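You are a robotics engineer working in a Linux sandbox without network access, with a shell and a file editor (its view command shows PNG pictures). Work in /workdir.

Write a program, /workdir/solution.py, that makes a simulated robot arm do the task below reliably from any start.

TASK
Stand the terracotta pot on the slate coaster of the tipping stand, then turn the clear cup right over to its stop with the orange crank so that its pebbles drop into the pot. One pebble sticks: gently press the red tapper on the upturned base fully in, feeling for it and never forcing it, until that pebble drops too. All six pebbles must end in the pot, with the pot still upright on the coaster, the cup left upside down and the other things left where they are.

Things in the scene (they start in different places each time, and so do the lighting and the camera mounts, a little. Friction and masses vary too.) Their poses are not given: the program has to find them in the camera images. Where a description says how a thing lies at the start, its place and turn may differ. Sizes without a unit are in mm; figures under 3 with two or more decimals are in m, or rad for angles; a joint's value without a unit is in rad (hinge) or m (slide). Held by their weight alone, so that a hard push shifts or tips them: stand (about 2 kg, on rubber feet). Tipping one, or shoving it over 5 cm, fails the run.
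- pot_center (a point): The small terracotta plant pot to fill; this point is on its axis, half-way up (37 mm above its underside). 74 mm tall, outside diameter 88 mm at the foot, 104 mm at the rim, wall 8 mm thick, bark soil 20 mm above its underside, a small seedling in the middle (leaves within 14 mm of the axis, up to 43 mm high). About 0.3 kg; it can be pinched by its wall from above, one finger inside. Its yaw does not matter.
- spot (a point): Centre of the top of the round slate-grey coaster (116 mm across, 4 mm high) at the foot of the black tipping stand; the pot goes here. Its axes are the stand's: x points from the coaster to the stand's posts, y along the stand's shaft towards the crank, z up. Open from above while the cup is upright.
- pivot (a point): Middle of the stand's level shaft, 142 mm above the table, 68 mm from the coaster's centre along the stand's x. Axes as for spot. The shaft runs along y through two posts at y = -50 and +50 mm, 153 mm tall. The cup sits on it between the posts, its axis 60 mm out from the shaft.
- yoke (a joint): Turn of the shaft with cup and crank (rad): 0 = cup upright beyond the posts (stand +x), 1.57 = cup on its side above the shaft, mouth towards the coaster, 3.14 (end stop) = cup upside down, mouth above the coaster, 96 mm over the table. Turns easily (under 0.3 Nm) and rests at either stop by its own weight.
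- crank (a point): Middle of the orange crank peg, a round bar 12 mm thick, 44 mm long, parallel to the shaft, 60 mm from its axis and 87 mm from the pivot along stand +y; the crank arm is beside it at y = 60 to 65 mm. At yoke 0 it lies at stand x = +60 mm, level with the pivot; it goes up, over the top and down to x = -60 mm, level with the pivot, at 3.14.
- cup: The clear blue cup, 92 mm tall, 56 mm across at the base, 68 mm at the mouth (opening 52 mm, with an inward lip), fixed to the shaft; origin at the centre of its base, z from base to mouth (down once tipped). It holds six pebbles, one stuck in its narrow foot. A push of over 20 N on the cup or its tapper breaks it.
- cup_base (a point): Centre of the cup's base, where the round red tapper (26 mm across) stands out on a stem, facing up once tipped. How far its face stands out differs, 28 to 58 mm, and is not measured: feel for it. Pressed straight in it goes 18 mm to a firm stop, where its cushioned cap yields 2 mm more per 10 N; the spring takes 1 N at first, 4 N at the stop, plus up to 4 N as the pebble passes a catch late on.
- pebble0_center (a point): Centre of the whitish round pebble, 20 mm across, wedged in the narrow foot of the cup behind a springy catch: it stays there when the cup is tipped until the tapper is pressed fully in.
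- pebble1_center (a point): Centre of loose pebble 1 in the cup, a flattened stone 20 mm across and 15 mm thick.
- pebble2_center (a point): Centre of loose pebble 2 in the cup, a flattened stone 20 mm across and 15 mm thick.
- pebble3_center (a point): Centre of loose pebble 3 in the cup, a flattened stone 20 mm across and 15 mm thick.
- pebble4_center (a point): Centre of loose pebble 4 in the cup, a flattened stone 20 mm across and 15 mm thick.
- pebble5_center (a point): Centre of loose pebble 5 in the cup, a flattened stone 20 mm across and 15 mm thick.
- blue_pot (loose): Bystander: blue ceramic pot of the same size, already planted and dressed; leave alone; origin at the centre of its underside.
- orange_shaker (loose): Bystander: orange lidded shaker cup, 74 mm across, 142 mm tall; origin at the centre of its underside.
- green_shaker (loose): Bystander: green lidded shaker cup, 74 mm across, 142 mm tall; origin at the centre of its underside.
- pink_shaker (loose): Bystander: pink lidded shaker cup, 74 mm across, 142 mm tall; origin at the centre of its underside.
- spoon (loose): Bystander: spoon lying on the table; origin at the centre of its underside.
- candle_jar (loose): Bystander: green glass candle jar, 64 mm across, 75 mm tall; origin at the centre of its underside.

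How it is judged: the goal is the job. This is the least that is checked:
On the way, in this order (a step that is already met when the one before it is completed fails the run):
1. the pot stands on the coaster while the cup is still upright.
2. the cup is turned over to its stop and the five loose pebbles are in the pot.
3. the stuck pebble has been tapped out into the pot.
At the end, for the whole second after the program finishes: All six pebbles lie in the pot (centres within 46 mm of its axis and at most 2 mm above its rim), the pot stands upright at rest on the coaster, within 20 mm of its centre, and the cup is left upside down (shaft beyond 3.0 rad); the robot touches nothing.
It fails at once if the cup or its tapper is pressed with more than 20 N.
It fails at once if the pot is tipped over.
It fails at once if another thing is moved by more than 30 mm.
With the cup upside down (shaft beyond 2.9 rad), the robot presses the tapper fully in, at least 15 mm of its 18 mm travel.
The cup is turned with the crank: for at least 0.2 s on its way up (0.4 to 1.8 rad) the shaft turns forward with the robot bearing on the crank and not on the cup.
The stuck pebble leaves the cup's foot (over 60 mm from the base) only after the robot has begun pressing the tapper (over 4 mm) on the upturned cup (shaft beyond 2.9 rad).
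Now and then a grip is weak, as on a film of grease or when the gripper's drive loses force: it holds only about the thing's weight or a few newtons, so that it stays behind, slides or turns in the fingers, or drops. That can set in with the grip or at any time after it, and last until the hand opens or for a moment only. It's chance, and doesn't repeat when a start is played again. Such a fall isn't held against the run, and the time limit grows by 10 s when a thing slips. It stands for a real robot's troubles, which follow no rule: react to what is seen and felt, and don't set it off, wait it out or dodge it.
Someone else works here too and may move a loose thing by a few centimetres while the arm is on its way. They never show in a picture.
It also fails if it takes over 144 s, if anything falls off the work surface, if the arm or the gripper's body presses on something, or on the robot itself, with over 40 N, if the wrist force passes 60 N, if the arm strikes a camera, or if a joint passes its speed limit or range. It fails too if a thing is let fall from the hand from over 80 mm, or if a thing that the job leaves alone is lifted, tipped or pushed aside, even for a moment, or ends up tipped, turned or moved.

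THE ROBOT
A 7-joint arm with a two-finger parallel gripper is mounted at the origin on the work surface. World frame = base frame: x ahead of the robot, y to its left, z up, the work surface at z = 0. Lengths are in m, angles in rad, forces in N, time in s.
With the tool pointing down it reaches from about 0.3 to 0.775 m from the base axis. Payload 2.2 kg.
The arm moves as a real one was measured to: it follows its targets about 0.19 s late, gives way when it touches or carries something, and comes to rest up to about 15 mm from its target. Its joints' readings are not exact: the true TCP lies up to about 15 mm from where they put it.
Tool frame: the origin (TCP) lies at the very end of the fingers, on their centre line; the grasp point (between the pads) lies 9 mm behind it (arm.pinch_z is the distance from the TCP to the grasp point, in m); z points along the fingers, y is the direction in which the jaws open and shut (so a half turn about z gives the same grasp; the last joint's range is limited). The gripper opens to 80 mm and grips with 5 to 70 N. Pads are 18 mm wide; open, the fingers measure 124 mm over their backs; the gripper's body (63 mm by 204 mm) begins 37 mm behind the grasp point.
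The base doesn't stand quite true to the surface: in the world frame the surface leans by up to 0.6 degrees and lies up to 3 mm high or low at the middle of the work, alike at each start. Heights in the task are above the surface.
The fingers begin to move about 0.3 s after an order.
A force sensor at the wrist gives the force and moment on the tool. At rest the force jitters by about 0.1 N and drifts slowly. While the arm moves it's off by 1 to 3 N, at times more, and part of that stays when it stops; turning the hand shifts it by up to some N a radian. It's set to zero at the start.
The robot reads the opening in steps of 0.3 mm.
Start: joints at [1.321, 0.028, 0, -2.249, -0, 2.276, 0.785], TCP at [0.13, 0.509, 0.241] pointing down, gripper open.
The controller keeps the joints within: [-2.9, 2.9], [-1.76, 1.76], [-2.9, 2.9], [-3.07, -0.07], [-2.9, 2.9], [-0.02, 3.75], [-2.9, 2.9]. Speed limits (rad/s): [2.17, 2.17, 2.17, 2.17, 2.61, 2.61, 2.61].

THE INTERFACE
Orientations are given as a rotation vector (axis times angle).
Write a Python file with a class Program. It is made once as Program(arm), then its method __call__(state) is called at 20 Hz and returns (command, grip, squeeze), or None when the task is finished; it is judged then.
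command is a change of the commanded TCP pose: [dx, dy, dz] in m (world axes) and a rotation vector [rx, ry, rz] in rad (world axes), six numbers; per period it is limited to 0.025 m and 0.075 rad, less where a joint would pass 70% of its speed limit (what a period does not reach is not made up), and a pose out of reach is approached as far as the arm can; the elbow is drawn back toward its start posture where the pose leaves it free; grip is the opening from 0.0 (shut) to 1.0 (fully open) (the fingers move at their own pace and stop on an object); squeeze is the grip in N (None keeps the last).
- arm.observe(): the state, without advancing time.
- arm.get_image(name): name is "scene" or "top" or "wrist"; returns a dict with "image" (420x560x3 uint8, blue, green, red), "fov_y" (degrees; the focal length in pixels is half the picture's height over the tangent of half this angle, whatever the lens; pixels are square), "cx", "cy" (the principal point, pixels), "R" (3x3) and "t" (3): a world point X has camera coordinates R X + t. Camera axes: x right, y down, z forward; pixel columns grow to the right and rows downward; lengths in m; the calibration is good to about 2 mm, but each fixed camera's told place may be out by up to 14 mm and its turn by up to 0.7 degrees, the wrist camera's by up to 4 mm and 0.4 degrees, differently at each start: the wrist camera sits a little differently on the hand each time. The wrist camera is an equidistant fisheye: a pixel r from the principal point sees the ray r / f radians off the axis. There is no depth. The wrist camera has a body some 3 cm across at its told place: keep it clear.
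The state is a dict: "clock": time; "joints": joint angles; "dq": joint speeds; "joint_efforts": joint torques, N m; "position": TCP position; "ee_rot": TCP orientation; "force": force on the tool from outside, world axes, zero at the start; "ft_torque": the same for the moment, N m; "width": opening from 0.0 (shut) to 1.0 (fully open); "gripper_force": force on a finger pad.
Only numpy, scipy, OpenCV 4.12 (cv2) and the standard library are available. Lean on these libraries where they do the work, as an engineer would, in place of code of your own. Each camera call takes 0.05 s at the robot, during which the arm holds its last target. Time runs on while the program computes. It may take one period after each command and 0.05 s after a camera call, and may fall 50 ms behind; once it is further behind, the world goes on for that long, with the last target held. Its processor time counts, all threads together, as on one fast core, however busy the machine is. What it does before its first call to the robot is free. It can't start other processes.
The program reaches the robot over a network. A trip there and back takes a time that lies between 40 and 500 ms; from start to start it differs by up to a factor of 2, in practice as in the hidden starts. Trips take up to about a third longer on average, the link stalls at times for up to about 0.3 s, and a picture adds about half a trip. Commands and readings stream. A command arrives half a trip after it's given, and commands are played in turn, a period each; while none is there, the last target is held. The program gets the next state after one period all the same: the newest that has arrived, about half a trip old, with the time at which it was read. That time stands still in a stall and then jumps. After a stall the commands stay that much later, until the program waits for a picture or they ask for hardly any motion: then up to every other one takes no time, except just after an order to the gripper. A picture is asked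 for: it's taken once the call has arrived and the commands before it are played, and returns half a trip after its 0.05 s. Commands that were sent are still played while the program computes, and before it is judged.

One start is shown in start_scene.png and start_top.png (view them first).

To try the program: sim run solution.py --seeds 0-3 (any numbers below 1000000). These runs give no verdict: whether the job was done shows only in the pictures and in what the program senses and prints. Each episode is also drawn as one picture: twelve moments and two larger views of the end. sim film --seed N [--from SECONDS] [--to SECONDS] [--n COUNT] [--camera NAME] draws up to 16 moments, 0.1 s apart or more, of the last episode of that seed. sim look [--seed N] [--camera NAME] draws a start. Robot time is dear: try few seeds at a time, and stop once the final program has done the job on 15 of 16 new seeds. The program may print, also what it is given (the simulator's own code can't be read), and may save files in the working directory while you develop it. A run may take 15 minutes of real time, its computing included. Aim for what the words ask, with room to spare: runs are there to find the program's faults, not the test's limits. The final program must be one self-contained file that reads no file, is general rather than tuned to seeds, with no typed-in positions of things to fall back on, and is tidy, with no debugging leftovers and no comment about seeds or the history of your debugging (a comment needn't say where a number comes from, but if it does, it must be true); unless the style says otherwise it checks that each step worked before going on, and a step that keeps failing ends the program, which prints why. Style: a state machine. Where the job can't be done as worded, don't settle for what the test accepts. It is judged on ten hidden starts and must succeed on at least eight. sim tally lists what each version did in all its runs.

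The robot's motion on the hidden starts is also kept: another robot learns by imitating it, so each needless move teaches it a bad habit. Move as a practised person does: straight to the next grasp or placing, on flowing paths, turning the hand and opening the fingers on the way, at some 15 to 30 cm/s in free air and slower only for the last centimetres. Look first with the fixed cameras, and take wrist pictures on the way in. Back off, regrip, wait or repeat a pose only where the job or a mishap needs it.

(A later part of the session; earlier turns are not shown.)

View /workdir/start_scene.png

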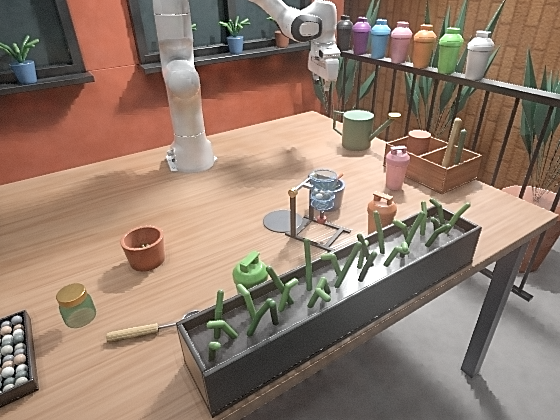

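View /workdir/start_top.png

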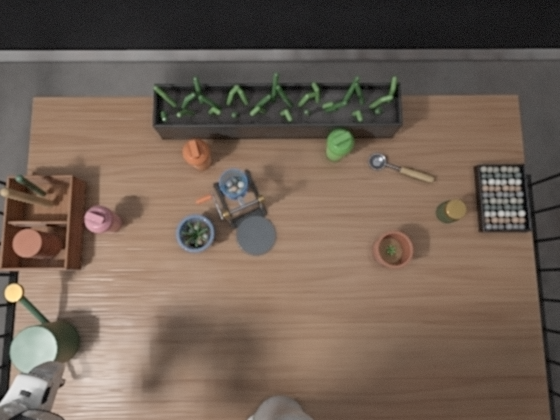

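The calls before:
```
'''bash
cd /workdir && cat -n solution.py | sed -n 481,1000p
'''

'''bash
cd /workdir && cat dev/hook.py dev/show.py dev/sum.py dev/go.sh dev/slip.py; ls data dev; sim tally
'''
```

```text
   481	    def pinch_yaw(self, pot, stand):
   482	        """The heading nearest the stand's that leaves the hand room and the last joint in range."""
   483	        turns = np.radians(np.arange(-80, 81, 10))
   484	        turns = turns[stand.yaw + turns - np.arctan2(pot[1], pot[0]) < 1.7]
   485	        room = self.clearance(pot, stand.yaw + turns)[:, 1:].min(1)
   486	        return stand.yaw + turns[np.argmax(room - 0.015 * np.abs(turns))]
   487	
   488	    def hover_place(self, pot, stand):
   489	        """A roomy place just short of the coaster, from which the wrist camera sees part of it."""
   490	        wish = np.array([-0.025, np.clip(stand.local(pot)[1], -0.04, 0.0), 0.0])
   491	        offsets = np.array([[x, y, 0] for x in (-0.02, -0.01, 0, 0.01) for y in (-0.02, -0.01, 0, 0.01, 0.02)])
   492	        places = stand.world(wish + offsets)
   493	        return places[np.argmax(self.clearance(places, stand.yaw).min(1) - 0.4 * norm(offsets))]
   494	
   495	    def route(self, pot, yaw, goal, stand):
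   496	        """Control points of the shortest roomy curve for the pot."""
   497	        a, b = stand.local(pot), stand.local(goal)
   498	        yaws = yaw + (stand.yaw - yaw) * ease(np.linspace(0, 1, 30))
   499	        routes = [stand.world([a, a + first * (b - a) - back * X, a + 0.75 * (b - a) - late * X, b])
   500	                  for first in (0.05, 0.25) for back in (0, 0.03, 0.06, 0.10, 0.15)
   501	                  for late in (0, 0.02, 0.04, 0.07)]
   502	
   503	        def cost(route):
   504	            path = spline(route, len(yaws))
   505	            tight = self.ENOUGH - self.clearance(path, yaws).min(1)
   506	            return norm(np.diff(path, axis=0)).sum() + 10 * tight.mean() + 5 * tight.max()
   507	
   508	        return min(routes, key=cost)
   509	
   510	
   511	# ---------------------------------------------------------------- arm
   512	
   513	class Servo:
   514	    """Turns the wanted pose into commands, making up for joint friction and for what is left over."""
   515	
   516	    # Modified Denavit-Hartenberg rows (a, d, alpha) and the last joint's distance to the TCP.
   517	    LINKS = [(0, 0.333, 0), (0, 0, -90), (0, 0.316, 90), (0.0825, 0, 90), (-0.0825, 0.384, -90),
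   518	             (0, 0, 90), (0.088, 0, 90)]
   519	    TOOL = 0.2192
   520	    JOINT_SPEED = 1.2
   521	    JOINT_STIFFNESS = np.diag([40.0, 30, 50, 25, 35, 25, 10])
   522	    TOOL_STIFFNESS = np.diag([750.0, 750, 750, 15, 15, 15])
   523	    FRICTION = np.array([0.7, 1.3, 0.5, 1.0, 0.4, 0.6, 0.3])
   524	    BIAS = np.array([0.0, -0.5, 0.0, 0.0, 0.0, -0.2, 0.0])
   525	
   526	    def __init__(self, state):
   527	        self.position, self.turn = state["position"].copy(), Rot.from_rotvec(state["ee_rot"])
   528	        self.aimed = self.sent = (self.position, self.turn)
   529	        self.opening, self.squeeze = FULL_OPENING, PEG_SQUEEZE
   530	        self.sliding = np.zeros(7)
   531	        self.trim, self.trimming = np.zeros(3), True
   532	        self.past = deque([(self.position, self.trim)] * 30, maxlen=30)
   533	        self.delay = 8.0
   534	        self.clock = state["clock"]
   535	
   536	    def jacobian(self, joints):
   537	        pose, frames = np.eye(4), []
   538	        for (a, d, alpha), q in zip(self.LINKS, joints):
   539	            ca, sa, c, s = np.cos(np.radians(alpha)), np.sin(np.radians(alpha)), np.cos(q), np.sin(q)
   540	            pose = pose @ [[c, -s, 0, a], [s * ca, c * ca, -sa, -sa * d], [s * sa, c * sa, ca, ca * d],
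   541	                           [0, 0, 0, 1]]
   542	            frames.append(pose)
   543	        axes, origins = np.array(frames)[:, :3, 2], np.array(frames)[:, :3, 3]
   544	        return [np.vstack([np.cross(axes, origins[-1] + reach * axes[-1] - origins).T, axes.T])
   545	                for reach in (self.TOOL, 0.107)]
   546	
   547	    def expected(self, extra=0):
   548	        """Where the newest state should show the TCP."""
   549	        return self.past[min(round(self.delay) + extra, len(self.past) - 1)][0]
   550	
   551	    def waited(self, state):
   552	        """Account for the time a picture took, and for any motion that the controller dropped."""
   553	        miss = self.twist((state["position"], Rot.from_rotvec(state["ee_rot"])), (self.position, self.turn))
   554	        resting_free = np.abs(state["dq"]).max() < 0.1 and norm(state["force"]) < 5
   555	        if resting_free and (norm(miss[:3]) > 0.015 or norm(miss[3:]) > 0.06):
   556	            self.sent = (self.sent[0] - miss[:3], Rot.from_rotvec(-miss[3:]) * self.sent[1])
   557	        self.past.extend([(self.position, self.trim)] * self.past.maxlen)
   558	
   559	    def learn(self, state):
   560	        """Learn the delay from fast motion and the remaining offset from slow motion."""
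   561	        seen = state["position"]
   562	        velocity = (self.expected(-1) - self.expected(1)) / (2 * PERIOD)
   563	        if norm(velocity) > 0.12:
   564	            nearest = np.argmin([norm(place - seen) for place, _ in self.past])
   565	            self.delay += 0.15 * (np.clip(nearest, 1, 20) - self.delay)
   566	        elif self.trimming:
   567	            error = self.expected() - seen - (self.trim - self.past[round(self.delay) + 3][1])
   568	            moved = self.expected(-1) - self.expected(5)
   569	            if norm(moved) > 0.001:
   570	                error -= unit(moved) * (unit(moved) @ error)
   571	            self.trim = capped(self.trim + 0.15 * capped(error, 0.005), 0.015)
   572	
   573	    def command(self, state):
   574	        if state["clock"] > self.clock:
   575	            self.clock = state["clock"]
   576	            self.learn(state)
   577	        smooth = self.past[0][0]
   578	        self.past.appendleft((smooth + 0.3 * (self.position - smooth), self.trim))
   579	
   580	        aim = (self.position + self.trim, self.turn)
   581	        tool, flange = self.jacobian(state["joints"])
   582	        inverse = np.linalg.pinv(tool, 1e-2)
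   583	        steps = inverse @ self.twist(self.aimed, aim)
   584	        self.aimed = aim
   585	        self.sliding = np.clip(self.sliding + np.clip(steps / 0.003, -0.5, 0.5), -1, 1)
   586	        stiffness = self.JOINT_STIFFNESS + flange.T @ self.TOOL_STIFFNESS @ flange
   587	        lead = tool @ np.linalg.solve(stiffness, self.FRICTION * self.sliding + self.BIAS)
   588	
   589	        step = self.twist(self.sent, (aim[0] + lead[:3], Rot.from_rotvec(lead[3:]) * aim[1]))
   590	        step = np.r_[capped(step[:3], 0.022), capped(step[3:], 0.06)]
   591	        step /= max(1.0, np.abs(inverse @ step).max() / (self.JOINT_SPEED * PERIOD))
   592	        self.sent = (self.sent[0] + step[:3], Rot.from_rotvec(step[3:]) * self.sent[1])
   593	        return step, self.opening / FULL_OPENING, self.squeeze
   594	
   595	    @staticmethod
   596	    def twist(start, end):
   597	        return np.r_[end[0] - start[0], (end[1] * start[1].inv()).as_rotvec()]
   598	
   599	
   600	class WristCamera:
   601	    """Takes wrist pictures, with the camera's place on the hand corrected by the fingertips."""
   602	
   603	    def __init__(self, arm, state):
   604	        self.arm = arm
   605	        view = View(arm.get_image("wrist"), fisheye=True)
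   606	        view.t = view.t + view.R @ state["position"]
   607	        view.R = view.R @ Rot.from_rotvec(state["ee_rot"]).as_matrix()
   608	        self.mount_R, self.mount_t = view.R, view.t
   609	        fingers = finger_outline(state["width"] * FULL_OPENING)
   610	        frame = search(view, fingers, Frame(np.zeros(3)), 0.005, 0.001, (-0.003, 0, 0.003))
   611	        fit = refine(view, fingers, frame, [0.003] * 3 + [0.005] * 3, (4, 3, 3, 3))
   612	        self.correction = view.R @ fit.frame.origin if fit.support > 0.5 else np.zeros(3)
   613	
   614	    def look(self, width):
   615	        """A view with the hand masked out, and the TCP's place when it was taken."""
   616	        view = View(self.arm.get_image("wrist"), fisheye=True)
   617	        tool_R, tcp = view.R.T @ self.mount_R, view.R.T @ (self.mount_t - view.t)
   618	        view.t = view.t + self.correction
   619	        tip = box([-0.010, width / 2 - 0.001, -0.019], [0.010, width / 2 + 0.015, 0.0])
   620	        stem = np.vstack([box([-0.010, width / 2 + 0.008, -0.02], [0.011, width / 2 + 0.019, -0.017]),
   621	                          box([-0.010, width / 2 + 0.008, -0.05], [0.012, width / 2 + 0.027, -0.035])])
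   622	        for part in (tip, stem):
   623	            for side in (1, -1):
   624	                view.hide((part * [1, side, 1]) @ tool_R.T + tcp)
   625	        view.clear[-20:] = 0
   626	        return view, tcp
   627	
   628	
   629	# ---------------------------------------------------------------- the task
   630	
   631	class Program:
   632	    """A state machine. Each state is a generator that yields once a period and returns the next."""
   633	
   634	    MAX_VISITS = 5
   635	    DEADLINE = 135.0
   636	
   637	    def __init__(self, arm):
   638	        self.arm = arm
   639	        self.state = self.servo = self.activity = None
   640	        self.visits = Counter()
   641	        self.trouble = None
   642	        self.yoke = 0.0
   643	
   644	    def __call__(self, state):
   645	        self.state = state
   646	        if self.servo is None:
   647	            self.servo = Servo(state)
   648	            self.enter(self.survey)
   649	        while self.activity is not None:
   650	            try:
   651	                next(self.activity)
   652	                return self.servo.command(self.state)
   653	            except StopIteration as finished:
   654	                self.enter(finished.value)
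   655	        return None
   656	
   657	    def enter(self, step):
   658	        if step is not None and step != self.give_up:
   659	            self.visits[step.__name__] += 1
   660	            if self.visits[step.__name__] > self.MAX_VISITS:
   661	                step = self.mishap(f"{step.__name__} keeps failing ({self.trouble})", self.give_up)
   662	            elif self.state["clock"] > self.DEADLINE:
   663	                step = self.mishap(f"out of time before {step.__name__}", self.give_up)
   664	        self.activity = None if step is None else step()
   665	
   666	    def mishap(self, why, step):
   667	        self.trouble = why
   668	        print(f"{self.state['clock']:.1f} s: {why}")
   669	        return step
   670	
   671	    # -- senses and motions shared by the states
   672	
   673	    @property
   674	    def width(self):
   675	        return self.state["width"] * FULL_OPENING
   676	
   677	    def look(self):
   678	        """Let the arm catch up, since motion blurs, then take a wrist picture."""
   679	        for _ in range(4):
   680	            yield
   681	        view, tcp = self.camera.look(max(self.width, self.servo.opening))
   682	        self.state = self.arm.observe()
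   683	        self.servo.waited(self.state)
   684	        return view, tcp
   685	
   686	    def move(self, controls, turn=None, speed=0.28, gentle=0.0, until=None):
   687	        """Follow a smooth curve, turning on the way. True if `until` cut it short."""
   688	        servo = self.servo
   689	        path = spline([servo.position, *controls])
   690	        start = servo.turn
   691	        swing = np.zeros(3) if turn is None else (turn * start.inv()).as_rotvec()
   692	        length = norm(np.diff(path, axis=0)).sum()
   693	        speed = min(speed, max(0.01, 0.6 * length / (norm(swing) + 1e-6)))
   694	        for position, progress in zip(*timed(path, speed, gentle)):
   695	            if until is not None and until():
   696	                return True
   697	            servo.position, servo.turn = position, Rot.from_rotvec(ease(progress) * swing) * start
   698	            yield
   699	        return False
   700	
   701	    def wait(self, until, seconds):
   702	        """Hold the pose until something is true. False if it never was."""
   703	        for _ in range(round(seconds / PERIOD)):
   704	            if until():
   705	                return True
   706	            yield
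   707	        return until()
   708	
   709	    def shut(self, squeeze):
   710	        """Shut the fingers and wait until they have stopped."""
   711	        self.servo.opening, self.servo.squeeze, self.servo.trimming = 0.0, squeeze, False
   712	        yield from self.wait(lambda: self.width < 0.004 or (
   713	            self.width < 0.0125 and self.state["gripper_force"] > 0.5 * squeeze), 2.0)
   714	
   715	    def let_go(self, opening):
   716	        self.servo.opening = opening
   717	        before = self.width
   718	        yield from self.wait(lambda: self.width > min(before + 0.002, opening - 0.002), 2.0)
   719	
   720	    def rise_to(self, height):
   721	        """A point straight above the TCP, at least this high."""
   722	        return np.r_[self.servo.position[:2], max(self.servo.position[2] + 0.002, height)]
   723	
   724	    # -- states
   725	
   726	    def survey(self):
   727	        """Find the pot and the stand from above."""
   728	        layout = Layout(View(self.arm.get_image("top")))
   729	        if layout.pot is None or layout.stand is None:
   730	            yield
   731	            return self.mishap("the top camera does not show both pot and stand", self.survey)
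   732	        self.camera = WristCamera(self.arm, self.state)
   733	        self.layout, self.planner = layout, Planner(layout)
   734	        self.pot, self.stand = layout.pot, layout.stand
   735	        return self.reach_pot
   736	
   737	    def reach_pot(self):
   738	        """Come in above the pot's wall and find the pot in the wrist picture."""
   739	        servo = self.servo
   740	        self.yaw = self.planner.pinch_yaw(self.pot.origin, self.stand)
   741	        turn = hand_turn(self.yaw, POT_FLARE)
   742	        above = pinch_point(self.pot.origin, self.yaw) - 0.085 * turn.apply(Z)
   743	        servo.opening, servo.trimming = POT_OPENING, True
   744	        if norm((above - servo.position)[:2]) > 0.12:
   745	            controls = [*sweep(servo.position, above, 0.255), above]
   746	            if servo.position[2] < 0.2:
   747	                controls.insert(0, self.rise_to(0.22))
   748	        else:
   749	            controls = [self.rise_to(above[2]), above]
   750	        yield from self.move(controls, turn)
   751	
   752	        view, _ = yield from self.look()
   753	        fit = locate(view, pot_outline, Frame([*self.pot.origin[:2], 0]), 0.064, [0.02, 0.02, 0.02, 1e-4, 0.01, 0.01],
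   754	                     lifts=(-0.012, 0.0, 0.012))
   755	        if fit.support < 0.45 or fit.count < 35:
   756	            return self.mishap("the pot is not under the hand", self.search_pot)
   757	        self.pot = fit.frame.levelled(POT_H * Z)
   758	        return self.grasp_pot
   759	
< truncated 31 characters >:
   761	        """Draw the arm out of the top camera's way and look for the pot again."""
   762	        aside = Rot.from_euler("z", 0.7 * np.sign(self.stand.origin[1] - self.pot.origin[1]))
   763	        away = aside.apply(0.35 * unit(self.pot.origin * [1, 1, 0])) + 0.28 * Z
   764	        yield from self.move([self.rise_to(0.28), away])
   765	        pot = Layout(View(self.arm.get_image("top"))).pot
   766	        self.servo.waited(self.arm.observe())
   767	        if pot is None:
   768	            return self.mishap("the pot is not standing anywhere in view", self.give_up)
   769	        self.pot = pot
   770	        return self.reach_pot
   771	
   772	    def grasp_pot(self):
   773	        """Pinch the wall from above, one finger inside."""
   774	        self.yaw = self.planner.pinch_yaw(self.pot.origin, self.stand)
   775	        pinch, turn = pinch_point(self.pot.origin, self.yaw), hand_turn(self.yaw, POT_FLARE)
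   776	        back = -turn.apply(Z)
   777	        yield from self.move([pinch + 0.065 * back, pinch + 0.04 * back, pinch], turn, 0.15, 0.015)
   778	        yield from self.shut(POT_SQUEEZE)
   779	        if abs(self.width - POT_WALL) > 0.004 or self.state["position"][2] > pinch[2] + 0.01:
   780	            yield from self.let_go(POT_OPENING)
   781	            return self.mishap("the fingers missed the pot's wall", self.reach_pot)
   782	        self.wall, self.pinch_height = self.width, self.state["position"][2]
   783	        return self.carry_pot
   784	
   785	    def pot_slipping(self):
   786	        return abs(self.width - self.wall) > 0.0025
   787	
   788	    def carry_pot(self):
   789	        """Carry the pot low over the table to just short of the coaster, and find the coaster."""
   790	        goal = self.planner.hover_place(self.pot.origin, self.stand)
   791	        route = self.planner.route(self.pot.origin, self.yaw, goal, self.stand)
   792	        yaws = self.yaw + (self.stand.yaw - self.yaw) * np.array([0, 0.15, 0.85, 1])
   793	        controls = np.array([pinch_point(place, yaw) for place, yaw in zip(route, yaws)])
   794	        controls[:, 2] = self.pinch_height + POT_LIFT
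   795	        turn = hand_turn(self.stand.yaw, POT_FLARE)
   796	        if (yield from self.move([controls[0] - 0.008 * Z, *controls], turn, 0.2, until=self.pot_slipping)):
   797	            return self.mishap("the pot slipped", self.recover_pot)
   798	        return self.aim_pot
   799	
   800	    def aim_pot(self):
   801	        """See the held pot and the coaster in one picture."""
   802	        view, tcp = yield from self.look()
   803	        if self.pot_slipping():
   804	            return self.mishap("the pot slipped", self.recover_pot)
   805	        held = Frame(tcp - pinch_point(np.zeros(3), self.stand.yaw))
   806	        pot = locate(view, pot_outline, held, 0.012, [0.005, 0.005, 0.005, 1e-4, 0.05, 0.05], 0.003,
   807	                     (0.0, -0.006, -0.012))
   808	        if pot.support < 0.45:
   809	            return self.mishap("the pot has shifted in the fingers", self.recover_pot)
   810	        view.hide(pot_hull(pot.frame))
   811	        guess = Frame([*self.stand.origin[:2], self.pot.origin[2]], self.stand.yaw)
   812	        stand = locate(view, foot_outline, guess, 0.044, [0.02, 0.02, 0.003, 0.02, 0.003, 0.003])
   813	        if stand.count < 14 or stand.support < 0.6:
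   814	            aside = -0.015 * self.stand.R[:, 1]
   815	            if self.planner.clearance(pot.frame.origin + aside, self.stand.yaw)[0, 0] > 0.01:
   816	                yield from self.move([self.servo.position + aside], until=self.pot_slipping)
   817	            return self.mishap("too little of the coaster is in view", self.aim_pot)
   818	        self.stand = stand.frame.levelled(0 * Z)
   819	        self.planner.shift = self.stand.origin - self.layout.stand.origin
   820	        self.drop = tcp + self.stand.world([0.003, 0, COASTER_H]) - pot.frame.origin
   821	        return self.place_pot
   822	
   823	    def place_pot(self):
   824	        """Set the pot down on the coaster's centre, feeling for it, and let go."""
   825	        servo = self.servo
   826	        carried = self.state["force"][2]
   827	
   828	        def landed():
   829	            return self.state["force"][2] > carried + 2.5
   830	
   831	        above = np.r_[self.drop[:2], servo.position[2]]
   832	        if (yield from self.move([above, above - 0.008 * Z, self.drop + 0.003 * Z],
   833	                                 hand_turn(self.stand.yaw, POT_FLARE), 0.1, 0.015, self.pot_slipping)):
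   834	            return self.mishap("the pot slipped", self.recover_pot)
   835	        if not (yield from self.move([servo.position - 0.016 * Z], speed=0.012, until=landed)):
   836	            if not (yield from self.wait(landed, 1.0)):
   837	                return self.mishap("the coaster was not felt under the pot", self.recover_pot)
   838	        yield from self.let_go(POT_OPENING - 0.006)
   839	        self.pot = Frame(self.stand.world(COASTER_H * Z))
   840	        return self.reach_crank
   841	
   842	    def recover_pot(self):
   843	        """Put down whatever is still in the fingers, then go for the pot again."""
   844	        yaw = np.arctan2(*Rot.from_rotvec(self.state["ee_rot"]).apply(Y)[1::-1])
   845	        place = self.state["position"] - pinch_point(np.zeros(3), yaw)
   846	        yield from self.wait(lambda: self.width < 0.003, 0.6)
   847	        if self.width > 0.003:
   848	            carried = self.state["force"][2]
   849	            down = max(0.002, self.servo.position[2] - self.pinch_height)
   850	            yield from self.move([self.servo.position - down * Z], speed=0.03,
   851	                                 until=lambda: self.state["force"][2] > carried + 4)
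   852	            place = self.state["position"] - pinch_point(np.zeros(3), yaw)
   853	            yield from self.let_go(POT_OPENING)
   854	        self.pot = Frame([*place[:2], self.pot.origin[2]])
   855	        return self.reach_crank if norm(self.stand.local(place)[:2]) < 0.01 else self.reach_pot
   856	
   857	    def reach_crank(self):
   858	        """Come in above the crank, check the pot, and find the peg wherever it rests."""
   859	        servo, stand = self.servo, self.stand
   860	        servo.opening, servo.trimming = PEG_OPENING, True
   861	        lookout = stand.world([0.075, 0.075, 0.24] if self.visits["turn_crank"] else [0.095, 0.07, 0.22])
   862	        controls = [self.rise_to(lookout[2] - 0.07), self.rise_to(lookout[2] + 0.005), lookout]
   863	        if self.visits["leave_crank"]:
   864	            controls[0] = self.rise_to(lookout[2] - 0.025)
   865	        yield from self.move(controls, hand_turn(stand.yaw))
   866	
   867	        view, _ = yield from self.look()
   868	        pot = locate(view, pot_outline, self.pot, 0.048, [0.02, 0.02, 0.003, 1e-4, 0.01, 0.01])
   869	        unmasked = view.clear.copy()
   870	        view.hide(pot_hull(pot.frame))
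   871	        frame = locate(view, frame_outline, stand, 0.024, STAND_SPREAD).frame
   872	        masked, view.clear = view.clear, unmasked
   873	        self.yoke = find_yoke(view, frame)
   874	        if self.yoke < 0.15:
   875	            self.yoke, view.clear = 0.0, masked
   876	            frame = refine(view, stand_outline(frame.local(view.eye), 0.0), frame, STAND_SPREAD).frame
   877	            view.clear = unmasked
   878	        peg = refine(view, peg_outline(frame.local(view.eye), self.yoke), frame,
   879	                     [0.003, 0.003, 0.001, 0.003, 1e-4, 1e-4], (5, 3, 3))
   880	        if peg.support < 0.5:
   881	            return self.mishap("the crank's peg is not in view", self.reach_crank)
   882	        self.stand = peg.frame.levelled(on_yoke(self.yoke, PEG_Y))
   883	        if self.yoke == 0 and pot.support > 0.4 and norm(frame.local(pot.frame.origin)[:2]) > 0.014:
   884	            self.pot = pot.frame.levelled(0 * Z)
   885	            return self.mishap("the pot stands off the coaster's centre", self.reach_pot)
   886	        return self.reach_tapper if self.yoke > 3.0 else self.grasp_crank
   887	
   888	    def crank_point(self, yoke):
   889	        """The TCP with the peg lying on the pads' upper ends, the hand clear of the crank arm."""
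   890	        return self.stand.world(on_yoke(yoke, PEG_Y + 0.006)) - PEG_DEPTH * Z
   891	
   892	    def grasp_crank(self):
   893	        """Shut the pads under the peg: pinched, it would roll off them as it spins."""
   894	        grasp = self.crank_point(self.yoke) - PEG_PLAY * Z
   895	        self.unloaded = self.state["force"]
   896	        clear = min(0.08, self.servo.position[2] - grasp[2])
   897	        yield from self.move([grasp + clear * Z, grasp + 0.6 * clear * Z, grasp],
   898	                             hand_turn(self.stand.yaw), 0.15, 0.035)
   899	        yield from self.shut(PEG_SQUEEZE)
   900	        if self.width > 2 * PEG_R + 0.002 or self.state["position"][2] > grasp[2] + 0.012:
   901	            return self.mishap("the fingers did not get round the peg", self.leave_crank)
   902	        return self.turn_crank
   903	
   904	    def turn_crank(self):
   905	        """Take the peg over the top and down to the stop, slowly while the pebbles pour."""
   906	        servo = self.servo
   907	        arc = np.array([self.crank_point(yoke) for yoke in np.linspace(self.yoke, np.pi, 200)])
   908	        arc = np.vstack([servo.position, arc[3:], arc[-1] - PEG_PLAY * Z])
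   909	        loads = deque(maxlen=8)
   910	        for position in timed(arc, 0.07, 0.08, accel=0.2, creep=0.04)[0]:
   911	            force = self.state["force"] - self.unloaded
   912	            loads.append(norm(force))
   913	            x, _, z = self.stand.local(self.state["position"] + PEG_DEPTH * Z) - PIVOT
   914	            lifting = self.yoke + 0.5 < np.arctan2(z, x) < 1.2
   915	            if lifting and max(loads) < 1.2:
   916	                return self.mishap("the cup's weight is not on the fingers", self.leave_crank)
   917	            if loads[-1] > 20 or force[2] > 8:
   918	                return self.mishap("the hand is blocked at the crank", self.leave_crank)
   919	            servo.position = position
   920	            yield
   921	        yield from self.let_go(PEG_RELEASE)
   922	        return self.reach_tapper
   923	
   924	    def leave_crank(self):
   925	        """Slide off the peg's end: lifting could hook the peg on a pad and raise the stand."""
   926	        yield from self.let_go(PEG_OPENING)
   927	        height = max(self.servo.position[2], self.state["position"][2])
   928	        aside = np.r_[self.servo.position[:2], height] + 0.034 * self.stand.R[:, 1]
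   929	        yield from self.move([aside], speed=0.1)
   930	        yield from self.wait(lambda: norm(self.state["position"] - aside) < 0.007, 1.5)
   931	        return self.reach_crank
   932	
   933	    def reach_tapper(self):
   934	        """Come in above the upturned cup with the fingers shut, and find the tapper."""
   935	        servo = self.servo
   936	        base = self.stand.world(on_yoke(np.pi, 0, -CUP_HALF))
   937	        above = base + (TAPPER_OUT[1] + 0.034) * Z
   938	        servo.trimming = True
   939	
   940	        def shut_when_clear():
   941	            if servo.position[2] > base[2]:
   942	                servo.opening, servo.squeeze = 0.0, 30.0
   943	
   944	        yield from self.move([self.rise_to(base[2] + 0.03), self.rise_to(above[2]), above],
   945	                             until=shut_when_clear)
   946	        view, _ = yield from self.look()
   947	        view.hide(pot_hull(self.pot))
   948	        stand = locate(view, lambda eye: stand_outline(eye, np.pi), self.stand, 0.016, STAND_SPREAD).frame
   949	        view.clear[:] = 1
   950	        guess = Frame(stand.world(on_yoke(np.pi, 0, -CUP_HALF - np.mean(TAPPER_OUT))))
   951	        fit = locate(view, tapper_outline, guess, 0.008, [0.005, 0.003, 0.01, 1e-4, 1e-4, 1e-4], 0.002,
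   952	                     np.arange(-0.018, 0.019, 0.003))
   953	        if fit.support < 0.6 or norm((fit.frame.origin - guess.origin)[:2]) > 0.011:
   954	            return self.mishap("the cup is not upside down", self.reach_crank)
   955	        self.stand, self.tapper = stand, fit.frame.origin
   956	        self.lookout, self.before_press = above, view
   957	        return self.press_tapper
   958	
   959	    def press_tapper(self):
   960	        """Feel for the tapper and press it to its stop."""
   961	        servo = self.servo
   962	        near = self.tapper + 0.007 * Z
   963	        yield from self.move([near + 0.5 * (servo.position - near) * Z, near], speed=0.08)
   964	        free, clock = self.state["force"], 0.0
   965	        for _ in range(round(12 / PERIOD)):
   966	            travel, force = self.tapper[2] - self.state["position"][2], self.state["force"] - free
   967	            if force[2] > PRESS_DONE or travel > TAPPER_TRAVEL + 0.015:
   968	                break
   969	            servo.trimming = travel < -0.003
   970	            if self.state["clock"] > clock:
   971	                clock = self.state["clock"]
   972	                # Lead the target behind this reading by no more than a rigid stop would turn into
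   973	                # the aimed force, so that the link's delay cannot make the press any harder.
   974	                lowest = min(servo.expected(1)[2], self.tapper[2]) - (PRESS_AIM - norm(force)) / ARM_STIFFNESS
   975	                servo.position = servo.position - np.clip(servo.position[2] - lowest, 0, 0.001) * Z
   976	            yield
   977	        self.pressed = force[2] > PRESS_DONE and travel > 0.6 * TAPPER_TRAVEL
   978	        return self.check_result
   979	
   980	    def check_result(self):
   981	        """Lift off and see that the pebble has left the cup's foot."""
   982	        yield from self.move([self.rise_to(self.tapper[2] + 0.02), self.lookout], speed=0.2)
   983	        view, _ = yield from self.look()
   984	        if foot_darkening(self.before_press, view, self.stand) < 0.2:
   985	            return self.mishap("the pebble is still in the cup's foot", self.press_tapper)
   986	        if not self.pressed:
   987	            return self.mishap("the tapper's stop was not felt", self.press_tapper)
   988	        if count_strays(view, self.stand):
   989	            print("Failed: the cup is emptied, but a pebble lies beside the pot.")
   990	        else:
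   991	            print("Done: the cup is upside down, its foot is empty and no pebble is seen beside the pot.")
   992	        return None
   993	
   994	    def give_up(self):
   995	        """Say why, and leave the hand clear of everything."""
   996	        print(f"Stopped: {self.trouble}")
   997	        if self.servo.opening == 0.0:
   998	            yield from self.let_go(PEG_OPENING)
   999	        yield from self.move([self.rise_to(0.30)])
```

```text


import pickle as _pk, time as _tm
_L=dict(log=[],shots=[],fits=[],ev=[])
class _Arm:
    def __init__(s,a): s.a=a; s.pinch_z=a.pinch_z
    def observe(s): return s.a.observe()
    def get_image(s,n):
        d=s.a.get_image(n); _L['shots'].append(dict(d,name=n,k=len(_L['log']),step=_L['ev'][-1][1])); return d
_ref=refine
def refine(view,outline,frame,*a,**k):
    f=_ref(view,outline,frame,*a,**k)
    px=view.project(f.frame.world(outline.points))
    _L['fits'].append(dict(shot=len(_L['shots'])-1,px=px,seen=view.sees(px[None])[0],o=f.frame.origin,yaw=f.frame.yaw,lean=f.frame.lean,sup=f.support,n=f.count,start=frame.origin)); return f
_P=Program
class Program(_P):
    def __init__(s,arm): super().__init__(_Arm(arm))
    def enter(s,step):
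        _L['ev'].append((len(_L['log']),getattr(step,'__name__',None),s.state['clock'],{k:np.copy(getattr(s,k)) for k in ('drop','tapper','yaw') if hasattr(s,k)})); super().enter(step)
    def __call__(s,st):
        try: r=super().__call__(st)
        except Exception:
            import traceback; traceback.print_exc(); print(traceback.format_exc()); r=None
        v=s.servo
        _L['log'].append(dict(s.state,ref=v.position.copy(),rr=v.turn.as_rotvec(),exp=v.expected().copy(),sent=v.sent[0].copy(),trim=v.trim.copy(),delay=v.delay,op=v.opening,step=_L['ev'][-1][1]))
        if r is None:
            for n in ('scene','top'): s.arm.get_image(n)
            fn='/workdir/data/run_%d.pkl'%int(_tm.time()*1000); _pk.dump(_L,open(fn,'wb')); print(fn,' '.join('%s@%.1f'%(e[1],e[2]) for e in _L['ev']))
        return r
import sys,pickle,glob,cv2,numpy as np
from scipy.spatial.transform import Rotation as Rot
np.set_printoptions(precision=1,suppress=True,linewidth=220,floatmode='fixed')
fn=sys.argv[1]; fn=sorted(glob.glob('/workdir/data/run_*'))[int(fn)] if len(fn)<4 else fn
L=pickle.load(open(fn,'rb')); ims=[]
for i,s in enumerate(L['shots']):
    im=s['image'].copy()
    for j,f in enumerate(L['fits']):
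        if f['shot']==i:
            print(i,s['step'],f['o']*1000,'from',f['start']*1000,'yaw %.1f'%np.degrees(f['yaw']),np.degrees(f['lean']),'sup %.2f n %d'%(f['sup'],f['n']))
            for p,k in zip(f['px'],f['seen']): cv2.circle(im,tuple(p.round().astype(int).tolist()),0,[(0,255,0),(255,255,0),(0,255,255)][j%3] if k else (255,0,255),-1)
    cv2.putText(im,'%d %s'%(i,s['step']),(5,15),0,.5,(255,255,255)); ims.append(im)
while len(ims)%3: ims.append(0*ims[0])
cv2.imwrite('/workdir/data/m.png',np.vstack([np.hstack(ims[i:i+3]) for i in range(0,len(ims),3)]))
if len(sys.argv)>2:
    for i,l in enumerate(L['log']):
        if i%int(sys.argv[2])==0 and (len(sys.argv)<4 or l['step'] in sys.argv[3:]): print(i,'%.2f'%l['clock'],l['step'],l['ref']*1000,'pos',l['position']*1000,'e',(l['position']-l['exp'])*1000,'tr',l['trim']*1000,'F',l['force'],'w %.1f g %.0f d %.1f'%(l['width']*80,l['gripper_force'],l['delay']))
import sys,pickle,glob,cv2,numpy as np
from scipy.spatial.transform import Rotation as Rot
sys.path.insert(0,'/workdir')
import solution as S
np.set_printoptions(precision=0,suppress=True,linewidth=220,floatmode='fixed')
ims=[]
for fn in sorted(glob.glob('/workdir/data/run_*'))[-int(sys.argv[1]):]:
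    L=pickle.load(open(fn,'rb')); log=L['log']; F=lambda st:[f for f in L['fits'] if L['shots'][f['shot']]['step']==st]
    lay=S.Layout(S.View(L['shots'][0])); print('==',fn[-10:],'delay %.1f'%log[-1]['delay'],'T %.1f'%log[-1]['clock'],'q3 %.2f'%min(l['joints'][2] for l in log),'fing',F('survey')[1]['o']*1e3,'%.2f'%F('survey')[1]['sup'])
    try:
        a=F('aim_pot'); c=F('reach_crank'); t=F('reach_tapper')
        print('  potshift',(F('reach_pot')[0]['o']-lay.pot.origin)*1e3,'standshift',(a[1]['o']-lay.stand.origin)*1e3,'placed',S.Frame(c[-2]['o'],c[-2]['yaw']).local(c[0]['o'])*1e3,'sup',' '.join('%.2f/%d'%(f['sup'],f['n']) for f in F('reach_pot')+a+c+t))
        out='  '
        for st in ('grasp_pot','place_pot','grasp_crank'):
            l=[l for l in log if l['step']==st][-1]; out+='%s e %s w %.1f F %s | '%(st,(l['position']-l['ref'])*1e3,l['width']*80,l['force'])
        print(out)
        out='  Fmax '
        for st in ('grasp_pot','place_pot','reach_crank','grasp_crank','turn_crank','reach_tapper','press_tapper','check_result'):
            out+='%s %s '%(st,np.abs([l['force'] for l in log if l['step']==st]).max(0))
        print(out)
        tp=L['ev'][-1][3]['tapper']; p=[l for l in log if l['step'] in('press_tapper','check_result')]; lo=min(p,key=lambda l:l['position'][2])
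        print('  tapper depth',(lo['position']-tp)*1e3,'out',(tp[2]-t[0]['o'][2]-.188)*1e3//1,'turn wmax %.1f'%max(l['width']*80 for l in log if l['step']=='turn_crank'),'shade',['%.2f'%S.foot_darkening(S.View(L['shots'][t[-1]['shot']],True),S.View(x,True),S.Frame(t[-2]['o'],t[-2]['yaw'],t[-2]['lean'])) for x in L['shots'] if x['step']=='check_result'])
    except Exception as e: print('  ',repr(e))
    w=[s for s in L['shots'] if s['name']=='wrist']; row=np.hstack([w[-2]['image'][20:340,130:430],w[-1]['image'][20:340,130:430],cv2.resize(L['shots'][-2]['image'][130:290,200:380],None,fx=2,fy=2,interpolation=cv2.INTER_CUBIC)]); cv2.putText(row,fn[-10:],(5,15),0,.5,(255,255,255)); ims.append(row)
if len(ims)%2: ims.append(0*ims[0])
cv2.imwrite('/workdir/data/s.png',np.vstack([np.hstack(ims[i:i+2]) for i in range(0,len(ims),2)]))
cd /workdir; cat solution.py dev/hook.py > dev/dbg.py; sim run dev/dbg.py --seeds $1

# development only: imitate a weak grip by overriding the order to the gripper
_P2=Program
class Program(_P2):
    n=0; done=False
    def __call__(s,st):
        r=super().__call__(st)
        if r is None or s.done: return r
        step=_L['ev'][-1][1]
        if step==STEP or s.n: s.n+=1
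        if s.n>AT:
            if r[1]>0: s.done=True
            elif MODE=='weak': r=(r[0],r[1],5.0)
            elif MODE=='open': r=(r[0],0.5,r[2])
            elif MODE=='block': s.unloaded=s.state['force']-[0,0,9]
            elif s.n<AT+7: r=(r[0],0.25,r[2])
        return r
data:
exp_1799215546784.pkl
looks
m.png
p139.png
run_1799216570479.pkl
run_1799216876943.pkl
run_1799217638227.pkl
run_1799217643907.pkl
run_1799217696316.pkl
run_1799217892375.pkl
run_1799217914037.pkl
run_1799217919254.pkl
run_1799217923215.pkl
run_1799218208459.pkl
run_1799218357133.pkl
run_1799218488939.pkl
run_1799218767357.pkl
run_1799218773308.pkl
run_1799218786090.pkl
s.png
start_1799215121433.pkl
start_1799215121544.pkl
z.png

dev:
a1.py
a10.py
a11.py
a12.py
a13.py
a2.py
a3.py
a4.py
a5.py
a6.py
a7.py
a8.py
a9.py
dbg.py
dbg_12.py
dbg_13.py
dbg_139.py
dbg_14.py
dbg_19.py
dbg_21.py
exp1.py
go.sh
grab.py
hook.py
kin.py
show.py
slip.py
sum.py
t0.py
vis.py
vis0.py
version 1, dev/grab.py: 2 runs, on seeds 0-1; peak wrist force 0 N, highest fall 0 mm, largest shift of a thing to be left alone 0 mm
version 2, dev/exp1.py: 1 runs, on seeds 19; peak wrist force 1 N, highest fall 0 mm, largest shift of a thing to be left alone 0 mm
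version 3, dev/dbg.py: 1 runs, on seeds 19; peak wrist force 10 N, highest fall 4 mm, largest shift of a thing to be left alone 0 mm
version 4, dev/dbg.py: 1 runs, on seeds 19; peak wrist force 12 N, highest fall 88 mm, largest shift of a thing to be left alone 0 mm
version 5, dev/dbg.py: 3 runs, on seeds 3,28,63; peak wrist force 21 N, highest fall 93 mm, largest shift of a thing to be left alone 0 mm
version 6, dev/dbg.py: 4 runs, on seeds 3,36,80,134; peak wrist force 15 N, highest fall 119 mm, largest shift of a thing to be left alone 0 mm
version 7, dev/dbg_21.py: 1 runs, on seeds 21; peak wrist force 12 N, highest fall 84 mm, largest shift of a thing to be left alone 0 mm
version 8, dev/dbg_139.py: 1 runs, on seeds 139; peak wrist force 12 N, highest fall 93 mm, largest shift of a thing to be left alone 0 mm
version 9, dev/dbg_19.py: 1 runs, on seeds 19; peak wrist force 25 N, highest fall 11 mm, largest shift of a thing to be left alone 248 mm
version 10, dev/dbg_14.py: 1 runs, on seeds 14; peak wrist force 12 N, highest fall 91 mm, largest shift of a thing to be left alone 0 mm
version 11, dev/dbg_12.py: 1 runs, on seeds 12; peak wrist force 13 N, highest fall 109 mm, largest shift of a thing to be left alone 0 mm
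version 12, dev/dbg_13.py: 1 runs, on seeds 13; peak wrist force 12 N, highest fall 92 mm, largest shift of a thing to be left alone 0 mm
The program as it stands hasn't run.
```

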